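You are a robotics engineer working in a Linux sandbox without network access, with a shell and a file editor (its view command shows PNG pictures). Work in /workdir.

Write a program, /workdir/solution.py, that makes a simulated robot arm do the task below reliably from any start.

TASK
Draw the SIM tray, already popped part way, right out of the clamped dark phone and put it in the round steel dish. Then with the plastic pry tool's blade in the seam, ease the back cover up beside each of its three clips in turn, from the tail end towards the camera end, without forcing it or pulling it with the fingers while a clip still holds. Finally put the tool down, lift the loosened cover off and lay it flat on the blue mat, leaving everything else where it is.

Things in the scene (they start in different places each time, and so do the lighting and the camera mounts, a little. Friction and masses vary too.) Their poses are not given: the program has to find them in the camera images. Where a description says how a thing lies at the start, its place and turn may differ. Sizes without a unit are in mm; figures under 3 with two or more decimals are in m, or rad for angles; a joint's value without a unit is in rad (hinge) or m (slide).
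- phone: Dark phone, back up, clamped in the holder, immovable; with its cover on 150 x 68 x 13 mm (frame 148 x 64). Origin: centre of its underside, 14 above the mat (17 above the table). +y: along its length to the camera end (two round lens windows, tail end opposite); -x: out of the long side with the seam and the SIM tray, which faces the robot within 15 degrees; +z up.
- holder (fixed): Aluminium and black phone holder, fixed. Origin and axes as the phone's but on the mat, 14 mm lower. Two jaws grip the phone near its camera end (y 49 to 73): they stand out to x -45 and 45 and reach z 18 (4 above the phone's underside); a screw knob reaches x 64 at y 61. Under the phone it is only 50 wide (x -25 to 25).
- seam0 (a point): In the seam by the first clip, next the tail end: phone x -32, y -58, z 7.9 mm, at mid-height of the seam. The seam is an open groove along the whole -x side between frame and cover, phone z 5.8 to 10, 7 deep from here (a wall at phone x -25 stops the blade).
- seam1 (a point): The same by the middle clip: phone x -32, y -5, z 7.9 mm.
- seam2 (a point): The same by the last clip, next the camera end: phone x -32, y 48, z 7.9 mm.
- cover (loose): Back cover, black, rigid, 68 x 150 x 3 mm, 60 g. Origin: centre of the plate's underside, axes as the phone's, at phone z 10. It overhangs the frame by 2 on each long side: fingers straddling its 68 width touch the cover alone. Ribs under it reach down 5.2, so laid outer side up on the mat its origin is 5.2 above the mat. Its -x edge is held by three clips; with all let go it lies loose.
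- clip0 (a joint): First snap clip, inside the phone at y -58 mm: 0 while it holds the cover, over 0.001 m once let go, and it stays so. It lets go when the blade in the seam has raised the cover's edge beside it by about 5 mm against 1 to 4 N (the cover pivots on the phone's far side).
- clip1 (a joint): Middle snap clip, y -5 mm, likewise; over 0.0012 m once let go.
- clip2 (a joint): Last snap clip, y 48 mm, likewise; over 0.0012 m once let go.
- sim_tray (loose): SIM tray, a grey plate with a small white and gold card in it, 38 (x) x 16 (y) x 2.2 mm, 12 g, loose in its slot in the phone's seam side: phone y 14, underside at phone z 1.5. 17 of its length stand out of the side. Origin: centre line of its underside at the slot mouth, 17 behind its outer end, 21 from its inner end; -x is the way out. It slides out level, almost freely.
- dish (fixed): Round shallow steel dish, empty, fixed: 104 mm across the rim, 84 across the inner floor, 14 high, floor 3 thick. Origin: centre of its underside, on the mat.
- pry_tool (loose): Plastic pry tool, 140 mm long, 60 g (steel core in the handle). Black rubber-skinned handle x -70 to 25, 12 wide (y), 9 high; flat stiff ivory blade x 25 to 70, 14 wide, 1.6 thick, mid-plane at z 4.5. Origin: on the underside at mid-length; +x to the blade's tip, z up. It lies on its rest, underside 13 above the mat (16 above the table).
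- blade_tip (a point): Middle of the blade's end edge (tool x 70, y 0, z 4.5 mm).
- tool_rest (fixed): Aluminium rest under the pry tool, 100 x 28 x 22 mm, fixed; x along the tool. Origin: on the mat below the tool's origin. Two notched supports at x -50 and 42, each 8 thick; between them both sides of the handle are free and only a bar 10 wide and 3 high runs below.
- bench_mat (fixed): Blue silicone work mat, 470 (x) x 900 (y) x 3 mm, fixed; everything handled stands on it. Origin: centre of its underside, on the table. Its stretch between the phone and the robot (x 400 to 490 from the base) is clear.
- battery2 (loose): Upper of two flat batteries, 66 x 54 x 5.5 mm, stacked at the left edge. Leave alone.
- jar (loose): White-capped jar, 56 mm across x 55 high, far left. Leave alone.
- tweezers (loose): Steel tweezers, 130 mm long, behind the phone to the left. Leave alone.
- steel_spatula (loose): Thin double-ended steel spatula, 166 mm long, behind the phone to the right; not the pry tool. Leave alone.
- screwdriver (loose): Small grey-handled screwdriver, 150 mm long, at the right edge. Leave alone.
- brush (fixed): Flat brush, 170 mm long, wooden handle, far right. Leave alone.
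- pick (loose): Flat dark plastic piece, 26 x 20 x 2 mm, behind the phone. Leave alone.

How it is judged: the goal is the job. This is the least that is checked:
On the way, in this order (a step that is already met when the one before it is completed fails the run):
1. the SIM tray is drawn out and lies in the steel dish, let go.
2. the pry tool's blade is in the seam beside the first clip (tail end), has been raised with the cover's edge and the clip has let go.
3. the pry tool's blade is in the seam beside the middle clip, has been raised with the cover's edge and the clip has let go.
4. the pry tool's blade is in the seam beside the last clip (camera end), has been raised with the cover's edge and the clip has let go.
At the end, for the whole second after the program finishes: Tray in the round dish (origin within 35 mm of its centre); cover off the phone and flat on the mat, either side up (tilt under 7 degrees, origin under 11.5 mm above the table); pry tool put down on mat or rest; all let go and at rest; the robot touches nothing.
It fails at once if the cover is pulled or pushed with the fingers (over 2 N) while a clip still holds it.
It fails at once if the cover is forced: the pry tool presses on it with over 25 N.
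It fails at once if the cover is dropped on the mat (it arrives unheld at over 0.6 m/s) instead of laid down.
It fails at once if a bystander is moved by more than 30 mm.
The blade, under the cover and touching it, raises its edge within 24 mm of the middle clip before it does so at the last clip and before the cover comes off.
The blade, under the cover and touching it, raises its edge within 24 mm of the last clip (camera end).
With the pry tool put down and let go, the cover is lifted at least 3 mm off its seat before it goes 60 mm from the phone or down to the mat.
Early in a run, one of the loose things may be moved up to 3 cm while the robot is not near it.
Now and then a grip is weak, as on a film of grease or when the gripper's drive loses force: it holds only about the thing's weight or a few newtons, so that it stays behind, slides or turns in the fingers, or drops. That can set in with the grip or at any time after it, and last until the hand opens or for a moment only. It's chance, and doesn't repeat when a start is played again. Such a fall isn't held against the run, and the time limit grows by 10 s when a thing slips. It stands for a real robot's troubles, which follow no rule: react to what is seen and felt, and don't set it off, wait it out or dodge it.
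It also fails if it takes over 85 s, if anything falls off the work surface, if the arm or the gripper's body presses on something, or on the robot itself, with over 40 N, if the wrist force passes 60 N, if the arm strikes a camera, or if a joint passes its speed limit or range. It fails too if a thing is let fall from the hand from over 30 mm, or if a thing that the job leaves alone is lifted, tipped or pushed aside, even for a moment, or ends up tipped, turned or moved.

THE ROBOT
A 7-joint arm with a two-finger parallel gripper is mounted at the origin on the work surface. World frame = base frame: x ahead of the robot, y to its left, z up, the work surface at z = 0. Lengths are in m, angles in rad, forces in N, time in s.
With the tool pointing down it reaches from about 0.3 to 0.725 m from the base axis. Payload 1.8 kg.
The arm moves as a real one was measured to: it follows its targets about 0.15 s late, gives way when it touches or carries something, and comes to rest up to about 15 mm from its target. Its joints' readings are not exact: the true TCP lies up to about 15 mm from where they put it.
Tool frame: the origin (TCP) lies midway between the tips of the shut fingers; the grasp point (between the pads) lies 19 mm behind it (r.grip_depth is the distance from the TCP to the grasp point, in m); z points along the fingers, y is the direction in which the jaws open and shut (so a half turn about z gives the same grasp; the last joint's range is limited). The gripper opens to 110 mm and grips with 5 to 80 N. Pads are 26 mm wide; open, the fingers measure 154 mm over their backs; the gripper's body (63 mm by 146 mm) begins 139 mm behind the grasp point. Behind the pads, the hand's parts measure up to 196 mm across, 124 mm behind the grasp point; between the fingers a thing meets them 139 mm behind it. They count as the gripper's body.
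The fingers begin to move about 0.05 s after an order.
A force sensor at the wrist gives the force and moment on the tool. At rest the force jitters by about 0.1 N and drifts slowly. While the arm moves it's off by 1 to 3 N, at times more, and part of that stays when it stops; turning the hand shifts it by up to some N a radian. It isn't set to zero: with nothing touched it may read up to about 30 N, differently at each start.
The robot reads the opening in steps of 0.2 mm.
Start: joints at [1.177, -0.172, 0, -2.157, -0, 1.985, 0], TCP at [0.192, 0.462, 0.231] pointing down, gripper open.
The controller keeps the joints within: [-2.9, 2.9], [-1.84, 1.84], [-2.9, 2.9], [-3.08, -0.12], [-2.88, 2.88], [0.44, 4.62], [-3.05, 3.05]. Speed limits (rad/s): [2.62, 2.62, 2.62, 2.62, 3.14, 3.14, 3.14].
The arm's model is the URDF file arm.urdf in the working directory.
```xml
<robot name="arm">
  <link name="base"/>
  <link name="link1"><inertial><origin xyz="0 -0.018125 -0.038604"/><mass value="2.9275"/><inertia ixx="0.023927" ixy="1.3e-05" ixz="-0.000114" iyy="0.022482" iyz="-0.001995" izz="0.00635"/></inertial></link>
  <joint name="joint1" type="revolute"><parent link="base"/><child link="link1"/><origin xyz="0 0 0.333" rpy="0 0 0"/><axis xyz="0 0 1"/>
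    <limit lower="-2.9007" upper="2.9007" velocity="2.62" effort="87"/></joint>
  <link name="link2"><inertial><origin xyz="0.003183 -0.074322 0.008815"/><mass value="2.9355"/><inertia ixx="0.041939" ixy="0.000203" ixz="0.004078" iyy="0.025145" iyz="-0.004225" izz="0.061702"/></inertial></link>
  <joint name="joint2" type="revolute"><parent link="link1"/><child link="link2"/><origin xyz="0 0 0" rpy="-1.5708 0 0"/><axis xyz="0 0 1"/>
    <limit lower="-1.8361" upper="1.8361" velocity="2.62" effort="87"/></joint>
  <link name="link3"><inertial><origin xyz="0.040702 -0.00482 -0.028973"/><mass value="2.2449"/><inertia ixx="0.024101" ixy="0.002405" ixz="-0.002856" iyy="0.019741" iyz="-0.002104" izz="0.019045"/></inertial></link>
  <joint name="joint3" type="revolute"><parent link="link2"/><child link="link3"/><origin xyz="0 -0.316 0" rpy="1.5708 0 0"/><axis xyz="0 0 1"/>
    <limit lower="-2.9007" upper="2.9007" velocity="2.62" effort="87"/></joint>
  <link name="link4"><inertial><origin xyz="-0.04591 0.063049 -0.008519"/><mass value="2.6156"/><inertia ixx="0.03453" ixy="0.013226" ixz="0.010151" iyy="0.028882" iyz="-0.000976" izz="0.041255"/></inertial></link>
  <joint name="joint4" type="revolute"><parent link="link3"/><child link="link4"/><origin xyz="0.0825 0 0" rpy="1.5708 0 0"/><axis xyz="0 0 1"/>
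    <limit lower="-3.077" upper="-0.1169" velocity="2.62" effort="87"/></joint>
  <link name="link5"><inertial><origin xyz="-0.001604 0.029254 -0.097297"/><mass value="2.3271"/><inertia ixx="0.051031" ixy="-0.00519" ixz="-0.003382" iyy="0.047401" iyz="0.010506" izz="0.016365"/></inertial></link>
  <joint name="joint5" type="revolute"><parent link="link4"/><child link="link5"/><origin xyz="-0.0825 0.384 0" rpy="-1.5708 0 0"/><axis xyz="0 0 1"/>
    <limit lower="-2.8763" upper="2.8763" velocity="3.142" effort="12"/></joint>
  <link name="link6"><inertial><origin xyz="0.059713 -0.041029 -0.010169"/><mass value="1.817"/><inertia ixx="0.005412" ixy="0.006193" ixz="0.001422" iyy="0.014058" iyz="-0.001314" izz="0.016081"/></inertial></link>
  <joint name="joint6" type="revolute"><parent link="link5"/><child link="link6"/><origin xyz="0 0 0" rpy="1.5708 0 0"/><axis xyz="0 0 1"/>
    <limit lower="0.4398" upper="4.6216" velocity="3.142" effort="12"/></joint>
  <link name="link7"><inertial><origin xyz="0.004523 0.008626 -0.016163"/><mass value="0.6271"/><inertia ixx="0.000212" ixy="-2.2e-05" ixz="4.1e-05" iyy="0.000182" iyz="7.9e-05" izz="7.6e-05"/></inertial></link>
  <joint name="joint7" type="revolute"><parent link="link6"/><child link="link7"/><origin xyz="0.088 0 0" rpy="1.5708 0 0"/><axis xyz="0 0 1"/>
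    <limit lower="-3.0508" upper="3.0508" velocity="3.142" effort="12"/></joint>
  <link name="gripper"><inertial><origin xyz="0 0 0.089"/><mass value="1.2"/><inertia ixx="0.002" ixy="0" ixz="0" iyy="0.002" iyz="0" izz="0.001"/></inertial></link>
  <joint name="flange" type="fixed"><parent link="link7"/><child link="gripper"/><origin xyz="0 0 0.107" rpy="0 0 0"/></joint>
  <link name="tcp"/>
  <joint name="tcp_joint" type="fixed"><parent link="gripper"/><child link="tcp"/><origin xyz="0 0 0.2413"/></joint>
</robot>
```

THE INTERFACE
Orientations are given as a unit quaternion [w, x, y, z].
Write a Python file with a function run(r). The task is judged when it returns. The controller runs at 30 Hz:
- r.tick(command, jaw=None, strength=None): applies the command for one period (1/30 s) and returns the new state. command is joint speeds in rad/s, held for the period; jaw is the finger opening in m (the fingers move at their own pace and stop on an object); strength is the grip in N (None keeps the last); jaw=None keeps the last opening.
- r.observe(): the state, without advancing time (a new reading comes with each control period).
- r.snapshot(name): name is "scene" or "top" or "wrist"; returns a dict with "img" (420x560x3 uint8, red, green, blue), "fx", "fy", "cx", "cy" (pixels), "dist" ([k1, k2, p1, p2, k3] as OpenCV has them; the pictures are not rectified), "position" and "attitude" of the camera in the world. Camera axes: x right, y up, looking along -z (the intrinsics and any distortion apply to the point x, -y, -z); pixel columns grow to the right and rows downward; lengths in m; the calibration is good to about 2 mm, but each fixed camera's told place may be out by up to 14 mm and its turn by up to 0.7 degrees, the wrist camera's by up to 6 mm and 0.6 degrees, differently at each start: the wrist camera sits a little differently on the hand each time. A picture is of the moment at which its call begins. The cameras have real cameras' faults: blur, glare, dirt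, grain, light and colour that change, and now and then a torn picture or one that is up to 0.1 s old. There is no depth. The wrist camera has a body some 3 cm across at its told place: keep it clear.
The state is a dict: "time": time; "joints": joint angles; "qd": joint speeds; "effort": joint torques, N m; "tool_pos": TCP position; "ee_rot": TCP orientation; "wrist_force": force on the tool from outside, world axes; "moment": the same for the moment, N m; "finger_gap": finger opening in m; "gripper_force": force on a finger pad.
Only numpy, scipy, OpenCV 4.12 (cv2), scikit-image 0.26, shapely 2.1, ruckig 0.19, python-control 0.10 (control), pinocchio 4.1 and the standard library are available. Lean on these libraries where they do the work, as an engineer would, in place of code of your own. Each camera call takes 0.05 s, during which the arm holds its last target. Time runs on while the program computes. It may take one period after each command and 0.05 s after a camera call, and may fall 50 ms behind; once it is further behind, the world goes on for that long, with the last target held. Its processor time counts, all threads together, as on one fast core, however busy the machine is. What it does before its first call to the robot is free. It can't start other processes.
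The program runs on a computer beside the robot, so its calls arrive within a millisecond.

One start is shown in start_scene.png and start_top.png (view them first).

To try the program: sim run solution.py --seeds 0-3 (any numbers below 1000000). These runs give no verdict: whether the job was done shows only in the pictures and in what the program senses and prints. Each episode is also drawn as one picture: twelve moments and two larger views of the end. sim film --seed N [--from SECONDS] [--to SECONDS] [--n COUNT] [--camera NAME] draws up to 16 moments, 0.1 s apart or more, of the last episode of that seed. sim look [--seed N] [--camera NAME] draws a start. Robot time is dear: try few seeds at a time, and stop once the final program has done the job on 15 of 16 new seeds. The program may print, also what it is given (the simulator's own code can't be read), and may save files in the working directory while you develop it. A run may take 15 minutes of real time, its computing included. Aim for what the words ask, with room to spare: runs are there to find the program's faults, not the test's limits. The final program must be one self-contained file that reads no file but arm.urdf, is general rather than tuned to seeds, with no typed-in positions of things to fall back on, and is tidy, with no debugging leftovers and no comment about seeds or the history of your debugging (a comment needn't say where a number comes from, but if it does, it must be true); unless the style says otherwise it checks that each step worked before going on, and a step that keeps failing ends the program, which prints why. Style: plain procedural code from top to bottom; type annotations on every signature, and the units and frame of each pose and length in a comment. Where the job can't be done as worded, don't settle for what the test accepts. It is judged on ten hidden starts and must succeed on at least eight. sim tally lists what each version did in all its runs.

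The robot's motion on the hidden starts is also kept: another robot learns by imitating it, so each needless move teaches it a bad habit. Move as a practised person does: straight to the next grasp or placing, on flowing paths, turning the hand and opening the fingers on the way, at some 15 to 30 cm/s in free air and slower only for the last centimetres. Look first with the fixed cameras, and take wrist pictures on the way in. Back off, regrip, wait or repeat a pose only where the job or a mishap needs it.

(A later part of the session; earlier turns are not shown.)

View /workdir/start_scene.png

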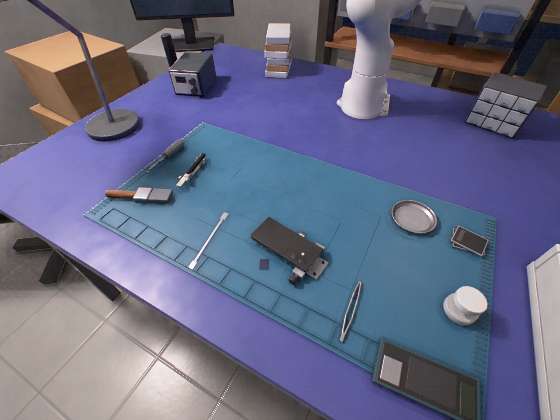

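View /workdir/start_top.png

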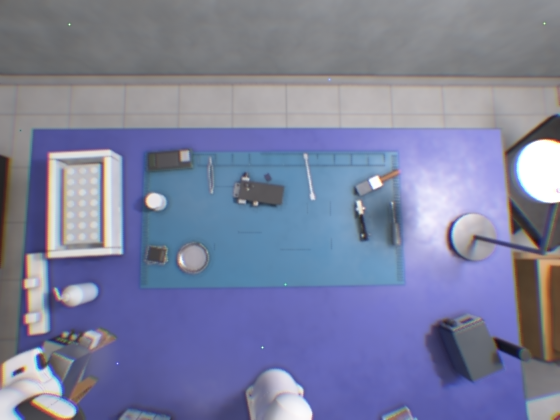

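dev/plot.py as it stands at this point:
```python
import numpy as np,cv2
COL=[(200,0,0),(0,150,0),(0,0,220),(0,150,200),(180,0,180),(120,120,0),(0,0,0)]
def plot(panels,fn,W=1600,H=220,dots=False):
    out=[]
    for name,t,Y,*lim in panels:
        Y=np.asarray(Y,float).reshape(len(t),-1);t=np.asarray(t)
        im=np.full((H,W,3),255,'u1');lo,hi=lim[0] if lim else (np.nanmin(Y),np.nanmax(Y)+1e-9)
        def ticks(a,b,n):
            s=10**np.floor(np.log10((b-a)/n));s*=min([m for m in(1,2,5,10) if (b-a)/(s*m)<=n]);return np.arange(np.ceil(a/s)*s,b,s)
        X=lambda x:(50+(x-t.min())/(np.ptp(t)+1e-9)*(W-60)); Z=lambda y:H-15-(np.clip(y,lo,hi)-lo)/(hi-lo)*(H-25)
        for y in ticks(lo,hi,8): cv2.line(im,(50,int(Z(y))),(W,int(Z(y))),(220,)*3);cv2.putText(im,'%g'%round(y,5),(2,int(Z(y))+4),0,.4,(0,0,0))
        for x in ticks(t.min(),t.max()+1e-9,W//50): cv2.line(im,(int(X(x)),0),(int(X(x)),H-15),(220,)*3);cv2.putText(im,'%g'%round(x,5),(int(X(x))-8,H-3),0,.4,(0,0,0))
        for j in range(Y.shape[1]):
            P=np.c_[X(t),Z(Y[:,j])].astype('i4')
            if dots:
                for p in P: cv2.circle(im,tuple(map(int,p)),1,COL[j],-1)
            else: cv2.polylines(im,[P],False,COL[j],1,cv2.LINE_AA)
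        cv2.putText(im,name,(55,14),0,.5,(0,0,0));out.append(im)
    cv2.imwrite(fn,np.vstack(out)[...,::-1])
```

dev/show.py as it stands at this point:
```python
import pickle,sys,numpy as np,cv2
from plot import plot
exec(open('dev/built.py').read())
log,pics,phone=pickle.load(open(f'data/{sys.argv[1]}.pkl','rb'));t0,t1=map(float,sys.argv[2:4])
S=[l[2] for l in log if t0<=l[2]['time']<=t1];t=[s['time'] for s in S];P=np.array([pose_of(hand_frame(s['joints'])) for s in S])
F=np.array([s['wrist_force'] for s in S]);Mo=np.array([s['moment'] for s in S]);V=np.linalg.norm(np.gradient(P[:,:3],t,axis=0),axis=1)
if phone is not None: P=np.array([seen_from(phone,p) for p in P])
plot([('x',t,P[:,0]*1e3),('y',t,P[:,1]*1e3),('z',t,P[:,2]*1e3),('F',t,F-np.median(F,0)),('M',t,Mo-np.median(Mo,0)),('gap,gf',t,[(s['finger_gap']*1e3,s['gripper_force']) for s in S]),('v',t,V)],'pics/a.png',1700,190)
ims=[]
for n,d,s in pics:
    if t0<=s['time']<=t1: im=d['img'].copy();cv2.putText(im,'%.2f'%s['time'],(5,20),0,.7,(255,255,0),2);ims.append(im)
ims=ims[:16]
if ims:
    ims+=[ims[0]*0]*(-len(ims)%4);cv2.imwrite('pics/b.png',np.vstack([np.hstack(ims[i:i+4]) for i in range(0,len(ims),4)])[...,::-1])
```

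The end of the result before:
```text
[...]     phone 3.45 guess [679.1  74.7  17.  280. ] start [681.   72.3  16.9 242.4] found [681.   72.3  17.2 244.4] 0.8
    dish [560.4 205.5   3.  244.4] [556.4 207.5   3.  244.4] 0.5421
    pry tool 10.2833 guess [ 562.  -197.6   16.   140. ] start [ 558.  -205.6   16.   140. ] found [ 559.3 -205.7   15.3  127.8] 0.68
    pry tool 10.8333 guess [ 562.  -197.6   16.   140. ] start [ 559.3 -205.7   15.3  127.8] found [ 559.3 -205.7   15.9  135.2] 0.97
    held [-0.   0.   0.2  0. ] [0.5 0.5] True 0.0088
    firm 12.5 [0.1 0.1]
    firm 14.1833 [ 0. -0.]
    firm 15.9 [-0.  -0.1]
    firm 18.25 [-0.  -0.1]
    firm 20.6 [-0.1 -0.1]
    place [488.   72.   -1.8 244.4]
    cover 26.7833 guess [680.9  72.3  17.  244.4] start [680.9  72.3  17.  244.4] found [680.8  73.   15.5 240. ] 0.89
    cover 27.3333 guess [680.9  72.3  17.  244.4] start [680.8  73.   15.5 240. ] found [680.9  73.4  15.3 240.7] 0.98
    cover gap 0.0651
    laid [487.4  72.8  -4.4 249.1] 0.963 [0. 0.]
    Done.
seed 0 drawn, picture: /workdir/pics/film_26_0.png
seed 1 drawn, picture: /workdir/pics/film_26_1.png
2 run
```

```bash
cd /workdir; python dev/show.py r_0 11.5 26
```

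View /workdir/pics/a.png

View /workdir/pics/b.png

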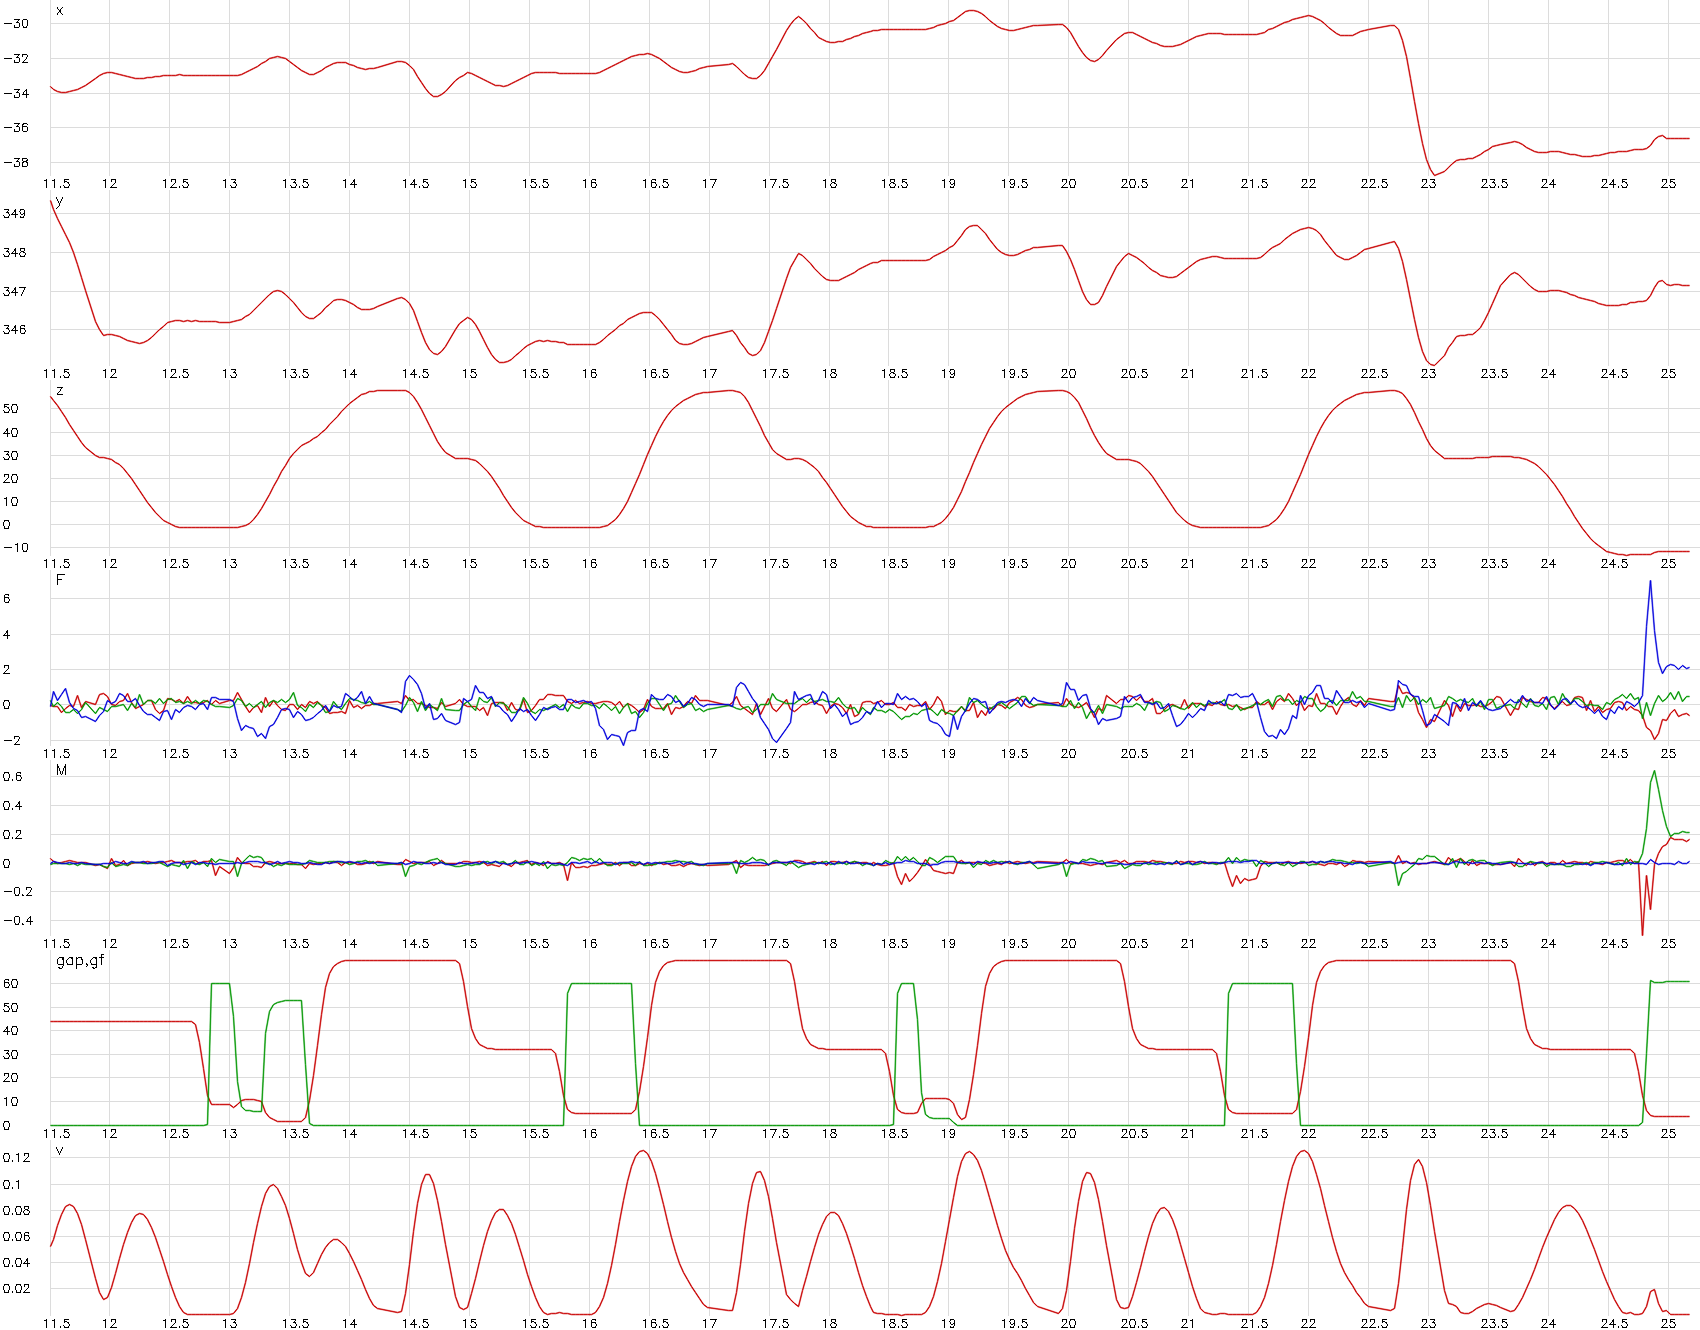

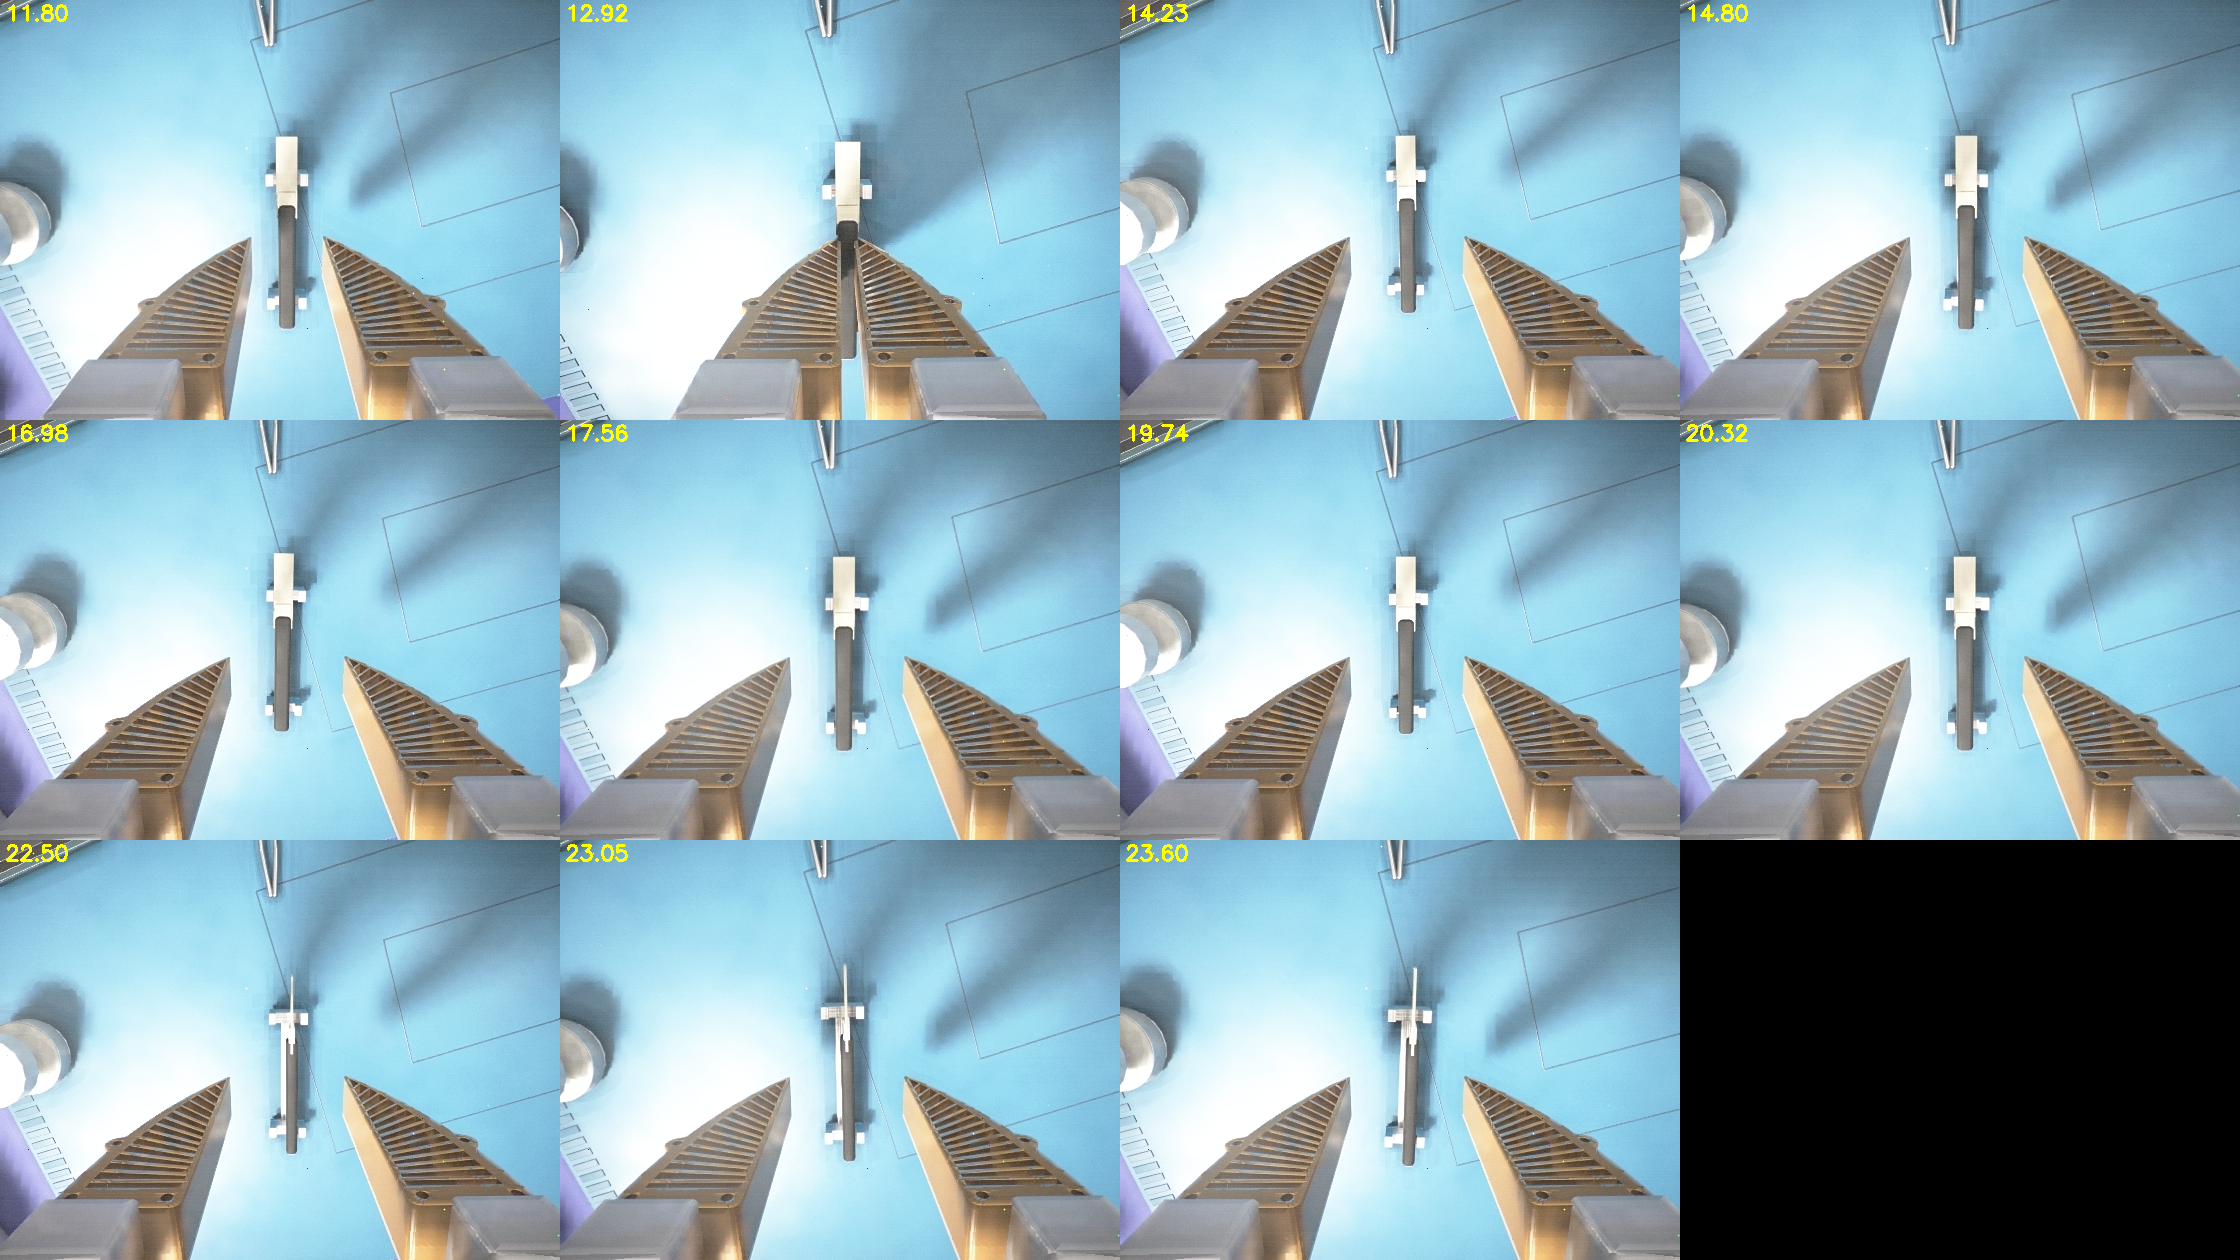

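```bash
cd /workdir; python dev/show.py r_1 0 40; python dev/show.py r_1 13 40; python dev/show.py r_1 0 0.01 2>/dev/null; cp pics/b.png pics/c.png;  python dev/show.py r_1 0 40
```

View /workdir/pics/a.png

View /workdir/pics/film_26_1.png

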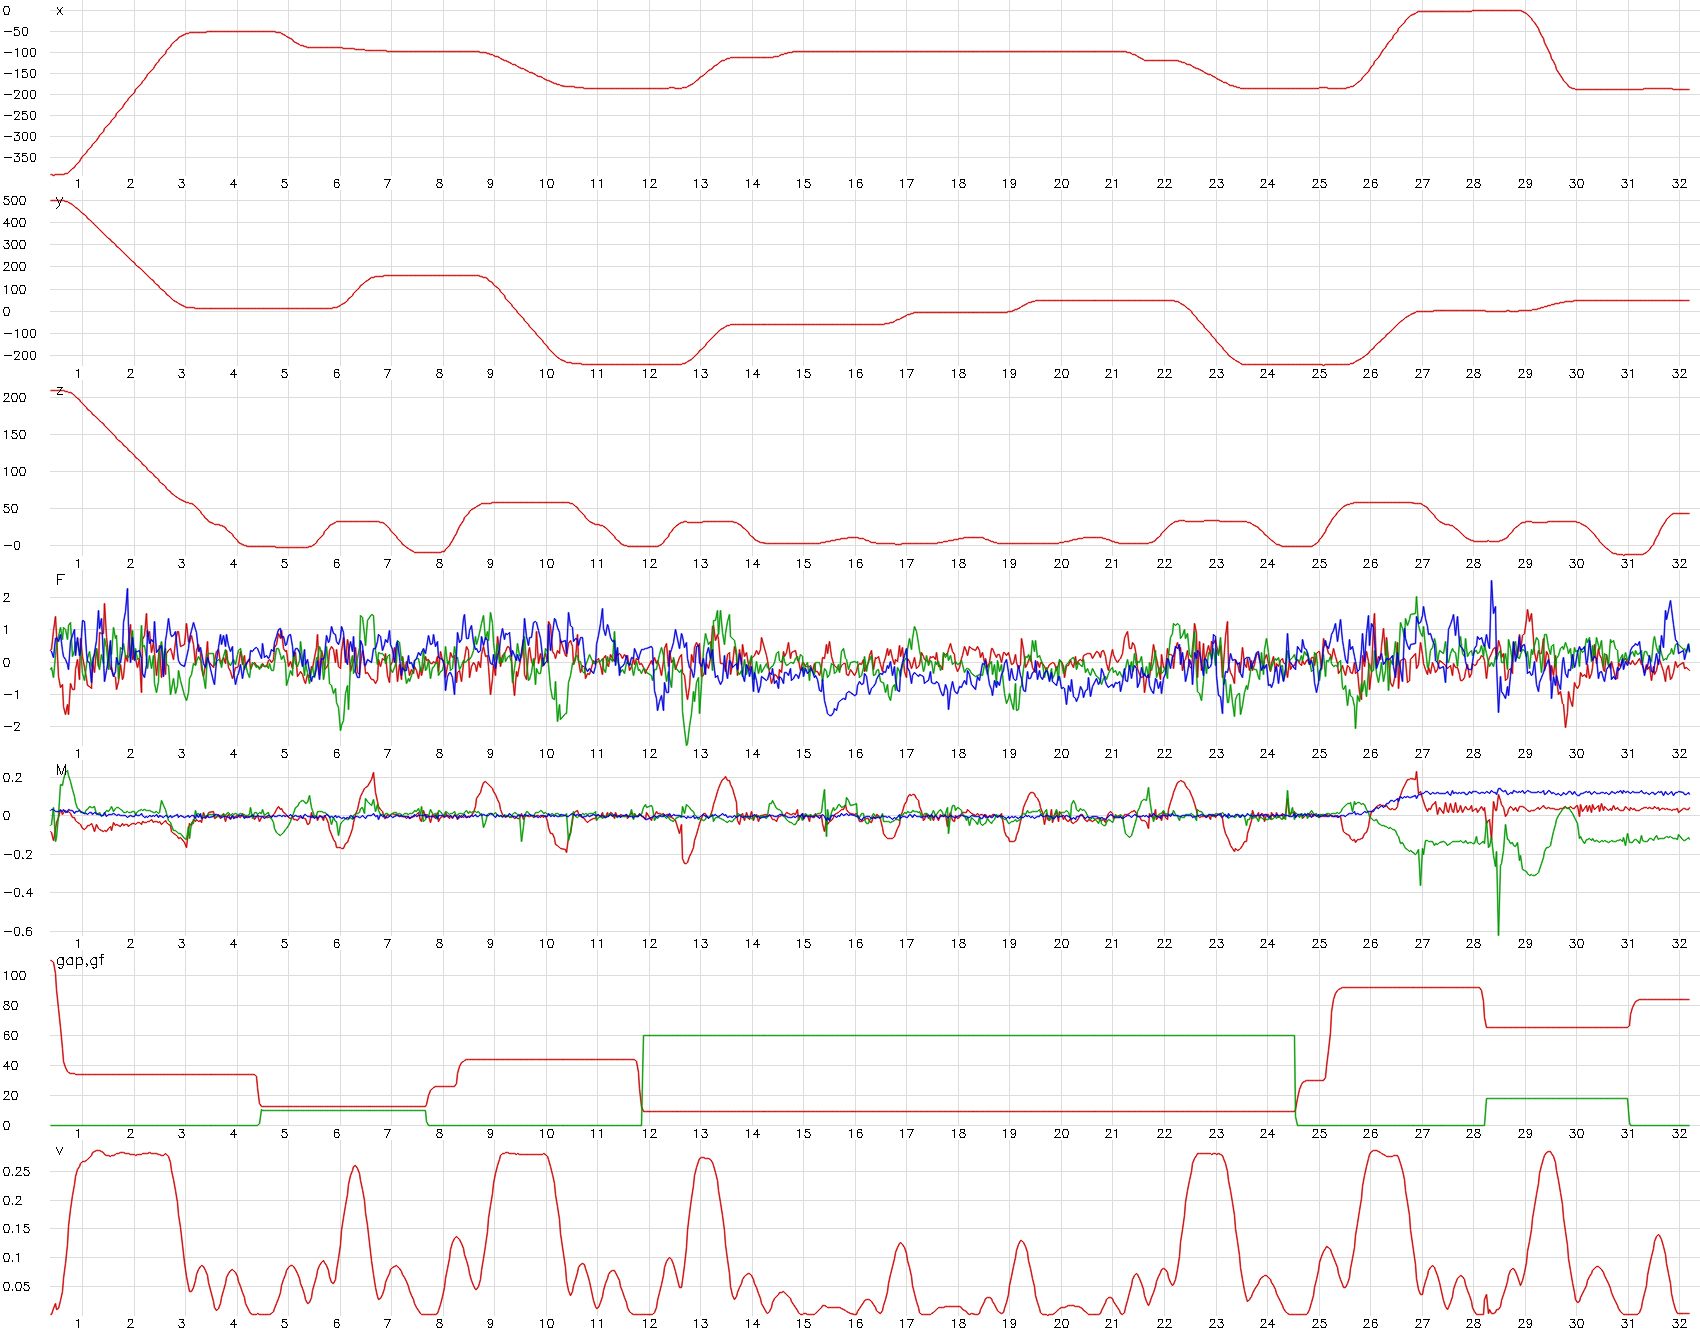

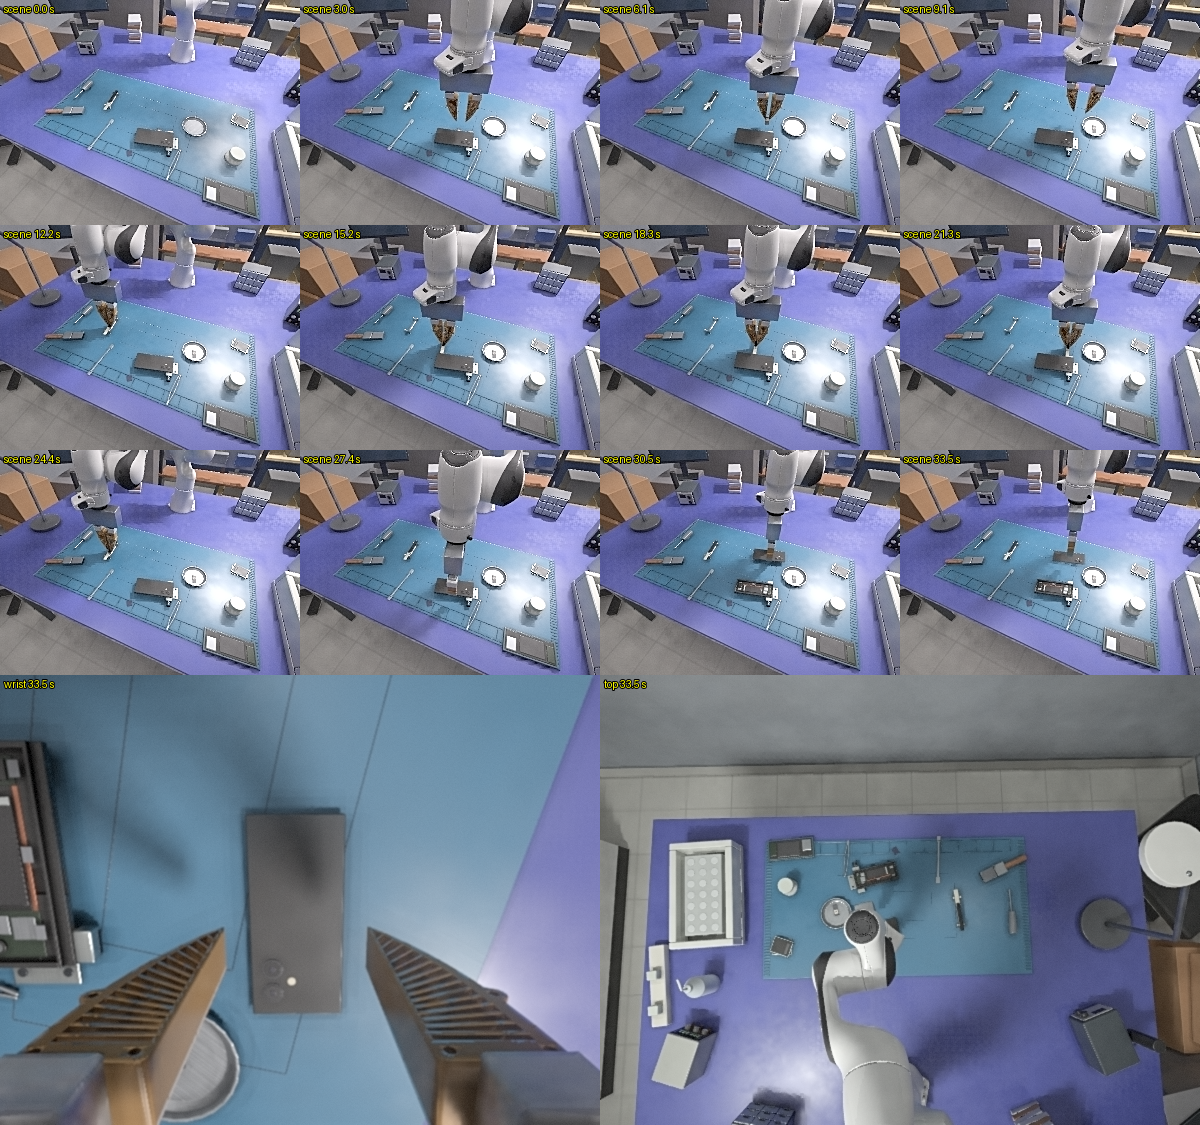

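```bash
cd /workdir; cat > dev/lift.py <<'E'
import pickle,sys,numpy as np,cv2
from plot import plot
exec(open('dev/built.py').read())
Pn=[]
for spec in sys.argv[1:]:
    name,t0,t1=spec.split(':');t0=float(t0);t1=float(t1)
    log,pics,phone=pickle.load(open(f'data/{name}.pkl','rb'))
    S=[l[2] for l in log if t0<=l[2]['time']<=t1];t=np.array([s['time'] for s in S]);q=np.array([s['joints'] for s in S]);v=np.gradient(q,t,axis=0);a=np.gradient(v,t,axis=0)
    P=np.array([seen_from(phone,pose_of(hand_frame(x))) for x in q])
    res=np.array([s['effort']-pin.rnea(MODEL,DATA,q[k],v[k],a[k]) for k,s in enumerate(S)])-a*ROTOR_INERTIA-GRAVITY_BIAS-FRICTION*np.sign(v)
    r=np.array([np.hypot(*s['tool_pos'][:2]) for s in S])+.07
    f=np.where(abs(v[:,1])>.003,-res[:,1]/r,0)
    Fw=np.array([s['wrist_force'] for s in S]);Fw-=np.median(Fw,0)
    Pn+=[(name+' z/5, load from j2, -Fz',t,np.c_[P[:,2]*200,f,-Fw[:,2]],(-1,3.5))]
plot(Pn,'pics/a.png',1700,330)
E
python dev/lift.py r_2:17:30 r_1:14.5:21.5 r_1:27.5:29.5; python - <<'E'
import pickle,numpy as np
np.set_printoptions(precision=2,suppress=True,linewidth=200)
log,pics,ph=pickle.load(open('/workdir/data/r_1.pkl','rb'))
S=[l for l in log if 27.9<l[2]['time']<28.9]
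for c,j,s in S: print('%.2f'%s['time'],s['tool_pos']*1e3,s['wrist_force']-S[0][2]['wrist_force'],s['moment']-S[0][2]['moment'],'%.1f'%(s['finger_gap']*1e3),c)
E
```

View /workdir/pics/a.png

```text
27.92 [684.38  62.92  29.97] [0. 0. 0.] [0. 0. 0.] 92.0 [-0.    0.01  0.   -0.01 -0.    0.01 -0.  ]
27.95 [684.48  62.94  29.04] [0.14 0.06 0.  ] [ 0.02 -0.   -0.01] 92.0 [-0.    0.01  0.   -0.    0.    0.01 -0.  ]
27.98 [684.55  62.96  28.44] [ 0.44 -0.08  0.22] [-0.01 -0.01 -0.  ] 92.0 [-0.   -0.26  0.   -0.29 -0.    0.04 -0.  ]
28.02 [684.62  62.96  28.13] [0.36 0.05 0.65] [ 0.   -0.01 -0.  ] 92.0 [-0.   -0.26  0.   -0.31 -0.    0.05 -0.  ]
28.05 [684.62  62.97  28.04] [0.41 0.07 0.75] [0.   0.03 0.  ] 92.0 [ 0.   -0.03 -0.   -0.06  0.    0.02 -0.  ]
28.08 [684.67  62.98  28.05] [ 0.53 -0.01  1.02] [-0.02 -0.   -0.01] 92.0 [-0.    0.05 -0.    0.05 -0.   -0.   -0.  ]
28.12 [684.71  62.98  28.05] [0.55 0.   0.95] [-0.   -0.01 -0.01] 92.0 [ 0.    0.02 -0.    0.02 -0.   -0.    0.  ]
28.15 [684.7   62.98  28.04] [0.68 0.22 0.98] [ 0.02  0.   -0.  ] 90.3 [-0. -0.  0.  0.  0. -0. -0.]
28.18 [684.68  62.99  28.01] [ 0.61 -0.11  0.79] [-0.    0.   -0.01] 82.8 [ 0. -0. -0.  0. -0. -0.  0.]
28.22 [684.65  62.98  27.98] [0.53 0.27 0.72] [ 0.01 -0.   -0.01] 72.2 [ 0. -0. -0. -0. -0. -0.  0.]
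28.25 [686.44  63.26  28.32] [-0.03 -0.03  1.08] [-0.07  0.11  0.  ] 65.1 [-0.  0.  0.  0.  0. -0. -0.]
28.28 [686.89  63.32  28.46] [ 0.52 -0.31  0.75] [-0.06 -0.02 -0.01] 65.1 [-0.01 -0.02  0.01  0.24 -0.07 -0.99  0.03]
28.32 [686.6   63.28  28.21] [ 0.63 -0.43  0.66] [-0.05 -0.02 -0.01] 65.1 [-0.01  0.05  0.01  0.16 -0.   -0.39  0.  ]
28.35 [686.44  63.26  28.06] [ 0.75 -0.29  2.78] [-0.15  0.03  0.  ] 65.1 [-0.   -0.08  0.    0.05  0.   -0.14 -0.  ]
28.38 [686.41  63.26  28.1 ] [ 0.9  -0.42  1.73] [ 0.04 -0.07 -0.01] 65.1 [-0.    0.02  0.    0.16 -0.   -0.16 -0.  ]
28.42 [686.32  63.24  28.11] [ 0.95 -0.12  1.95] [-0.01 -0.12 -0.01] 65.1 [ 0.    0.01 -0.    0.16 -0.   -0.17 -0.  ]
28.45 [686.13  63.22  28.21] [ 0.57 -0.21  0.19] [-0.   -0.05 -0.01] 65.1 [-0.   -0.03  0.    0.11  0.   -0.15 -0.  ]
28.48 [685.66  63.17  28.3 ] [ 1.14 -0.04 -1.32] [ 0.07 -0.48  0.01] 65.1 [ 0.   -0.09 -0.    0.01 -0.01 -0.1   0.  ]
28.52 [685.74  63.16  28.65] [ 0.93  0.06 -0.2 ] [ 0.05 -0.12  0.01] 65.1 [ 0.   -0.09 -0.    0.02 -0.   -0.11 -0.  ]
28.55 [685.75  63.16  29.28] [ 0.62 -0.29 -0.67] [ 0.02 -0.11  0.01] 65.1 [-0.   -0.1   0.    0.03 -0.   -0.14  0.  ]
28.58 [685.78  63.13  30.28] [ 0.75 -0.29 -0.77] [ 0.01 -0.04  0.  ] 65.1 [-0.   -0.1   0.    0.03 -0.01 -0.13  0.  ]
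28.62 [685.62  63.09  31.61] [-0.1  -0.04 -0.9 ] [-0.04  0.09  0.  ] 65.1 [ 0.   -0.09 -0.    0.04 -0.01 -0.13  0.  ]
28.65 [685.45  63.04  33.31] [-0.03 -0.53 -0.5 ] [-0.02  0.01 -0.01] 65.1 [-0.   -0.07 -0.    0.04 -0.   -0.11 -0.  ]
28.68 [685.46  63.    35.45] [ 0.24  0.4  -0.78] [ 0.    0.01 -0.02] 65.1 [ 0.   -0.05 -0.    0.05 -0.01 -0.09  0.  ]
28.72 [685.55  62.98  37.91] [ 0.3   0.13 -0.19] [ 0.01 -0.01 -0.01] 65.1 [ 0.   -0.05 -0.    0.04 -0.01 -0.08  0.  ]
28.75 [685.67  62.96  40.58] [ 0.13 -0.32  0.34] [ 0.    0.   -0.01] 65.1 [ 0.02 -0.13 -0.01 -0.09 -0.   -0.03  0.01]
28.78 [685.8   62.94  43.31] [1.1  0.13 0.86] [-0.   -0.01  0.  ] 65.1 [ 0.05 -0.57 -0.04 -0.88 -0.01  0.4   0.07]
28.82 [685.88  62.92  45.93] [0.72 0.35 0.25] [ 0.01 -0.02  0.  ] 65.1 [ 0.09 -0.28 -0.07 -0.37 -0.02  0.11  0.12]
28.85 [685.79  62.88  48.31] [ 0.62 -0.15  0.52] [-0.01 -0.   -0.  ] 65.1 [ 0.12 -0.35 -0.1  -0.56 -0.03  0.42  0.17]
28.88 [685.37  62.82  50.33] [ 1.33 -0.17  1.03] [ 0.02 -0.09  0.  ] 65.1 [ 0.05 -0.43 -0.03 -0.92 -0.04  1.29  0.21]
```

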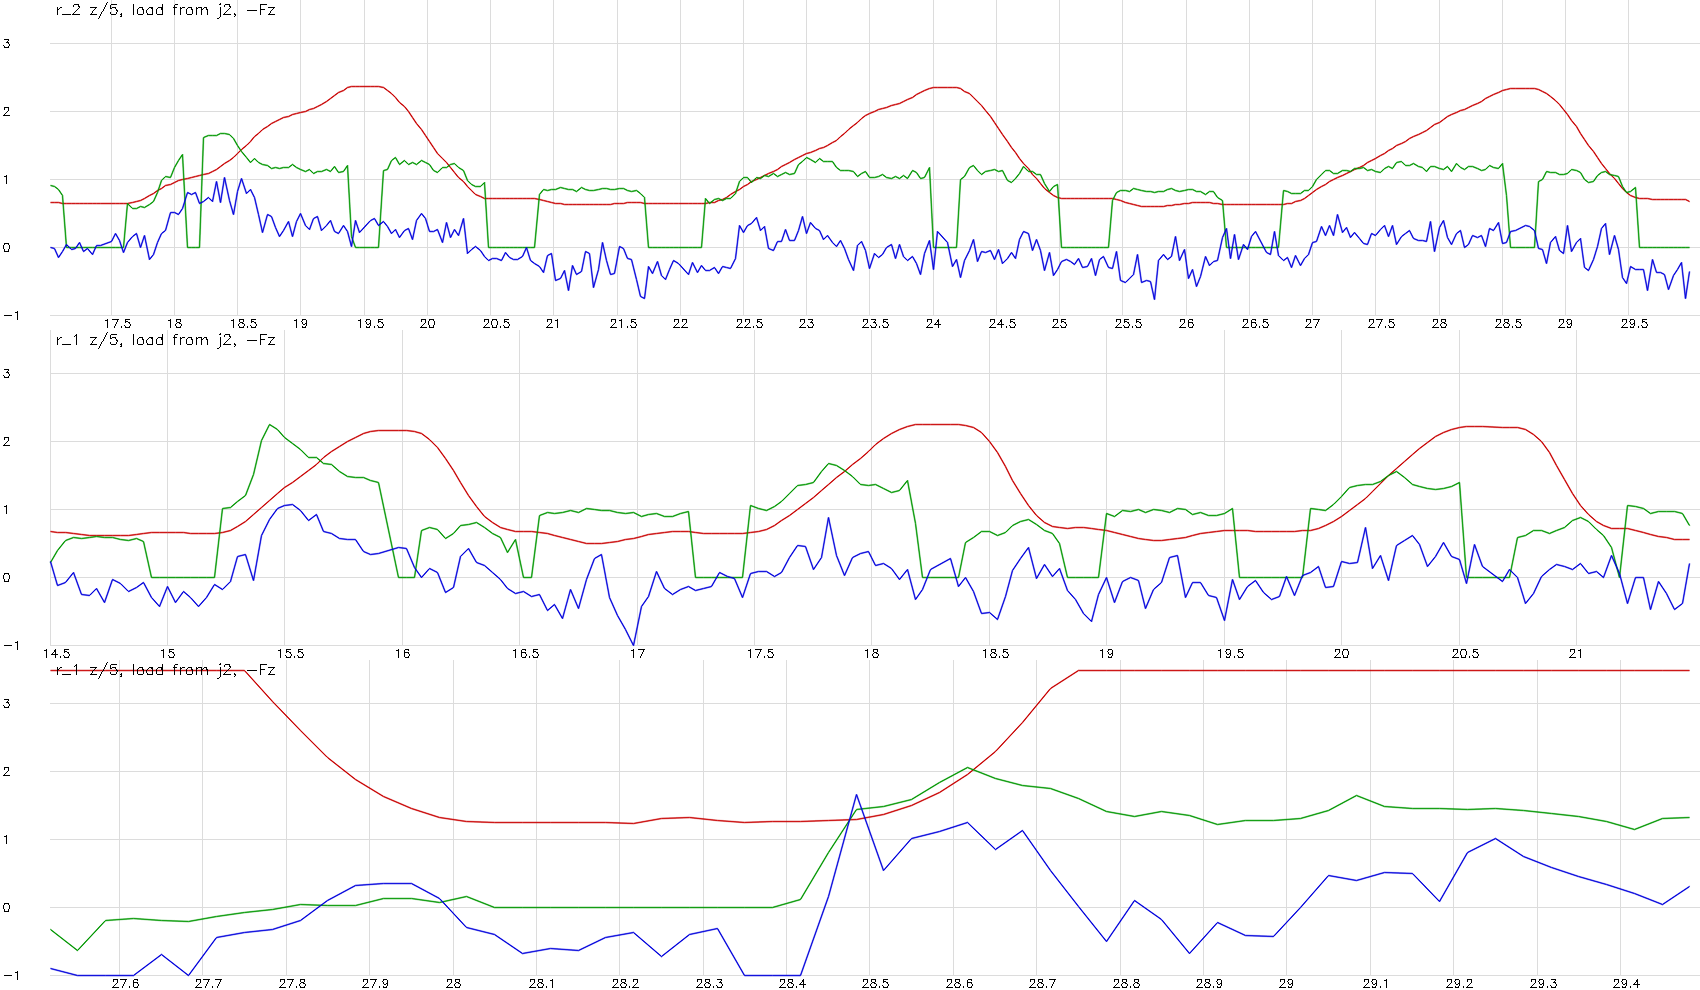

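```bash
cd /workdir; cat > dev/tilt.py <<'E'
import pickle,sys,numpy as np,cv2
exec(open('dev/built.py').read())
np.set_printoptions(precision=1,suppress=True,linewidth=200)
for name in sys.argv[1:]:
    log,pics,phone=pickle.load(open(f'data/{name}.pkl','rb'))
    class R:
        def observe(s): return pics[2][2]
        def snapshot(s,n): return pics[2][1]
        def tick(s,*a,**k): return pics[2][2]
    arm=take_over(R());calibrate_wrist_camera(arm)
    for n,d,s in pics[3:]:
        v=view_of(d);H=hand_frame(s['joints']);v.frame=H@arm.camera_mount;p=seen_from(phone,pose_of(H))
        if not(-.115<p[0]<-.09 and abs(p[1])<.065 and p[2]<.02 and s['finger_gap']<.0115): continue
        fits=[]
        for a in(0,.05,.1):
            for b in(-.04,0,.04):
                F=nudged(frame_of(phone),np.array([0,0,a*.034+abs(b)*.075*(a==0),b,a,0]));fits.append(fit_outline(v,PHONE.outline,F,[.001,.001,.004,.03,.05,.005],(4,3,2,2)))
        fits.sort(key=lambda f:-f[1]);out=[]
        for fr,q in fits[:3]:
            c=carried(np.linalg.inv(frame_of(phone))@fr,np.array([[-.034,-.075,.013],[-.034,.075,.013],[.034,-.075,.013],[.034,.075,.013]]));out+=[c[:,2]*1e3-13,round(q,2)]
        print(name,s['time'],p[:3]*1e3,*out)
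E
python dev/tilt.py r_1 r_2
```

```text
r_1 14.1833 [-112.3  -57.8    4. ] [ 5.3 -1.7  5.2 -1.8] 0.5 [ 0.6 -1.4  0.5 -1.5] 0.5 [ 6.2 -1.6  5.9 -1.9] 0.5
r_1 15.9 [-97.3 -58.   10.8] [ 0.9 -1.2  1.  -1.1] 0.85 [ 0.6 -1.1  0.7 -1. ] 0.85 [ 0.9 -1.1  0.9 -1.1] 0.85
r_1 18.25 [-97.   -4.8  11.3] [ 7.1  7.1 -0.3 -0.3] 0.78 [ 6.9  7.3 -0.5 -0.1] 0.78 [ 6.7  7.5 -0.7  0.1] 0.78
r_1 20.6 [-97.2  47.9  11.1] [ 7.2  7.2 -0.7 -0.7] 0.93 [ 7.1  7.4 -0.8 -0.6] 0.93 [ 7.1  7.6 -0.9 -0.4] 0.93
r_2 17.4167 [-105.9  -57.5    3.2] [ 0.5 -1.   0.5 -1.1] 0.93 [ 0.3 -1.   0.4 -1. ] 0.93 [ 0.2 -1.   0.3 -0.9] 0.93
r_2 19.4667 [-106.2  -57.6   11.9] [ 7.6 -2.3  9.4 -0.5] 0.91 [ 7.5 -2.3  9.3 -0.5] 0.91 [ 7.4 -2.2  9.1 -0.5] 0.91
r_2 21.9833 [-105.8   -4.5    3.2] [-1.  -1.7  0.4 -0.2] 0.93 [-0.6 -1.7  0.4 -0.6] 0.93 [-0.8 -1.9  0.6 -0.5] 0.91
r_2 24.0333 [-106.1   -4.6   11.8] [ 7.1  5.6  0.2 -1.4] 0.89 [ 6.9  5.7  0.  -1.2] 0.89 [ 6.7  5.8 -0.1 -1. ] 0.89
r_2 26.55 [-106.    48.6    3.1] [ 2.2  1.1  0.5 -0.7] 0.93 [ 1.9  0.7  0.6 -0.6] 0.91 [ 2.   1.1  0.4 -0.5] 0.91
r_2 28.6 [-106.2   48.5   11.7] [ 8.7  7.4  0.6 -0.7] 0.93 [ 8.7  7.6  0.5 -0.5] 0.93 [ 8.7  7.1  0.8 -0.9] 0.91
```

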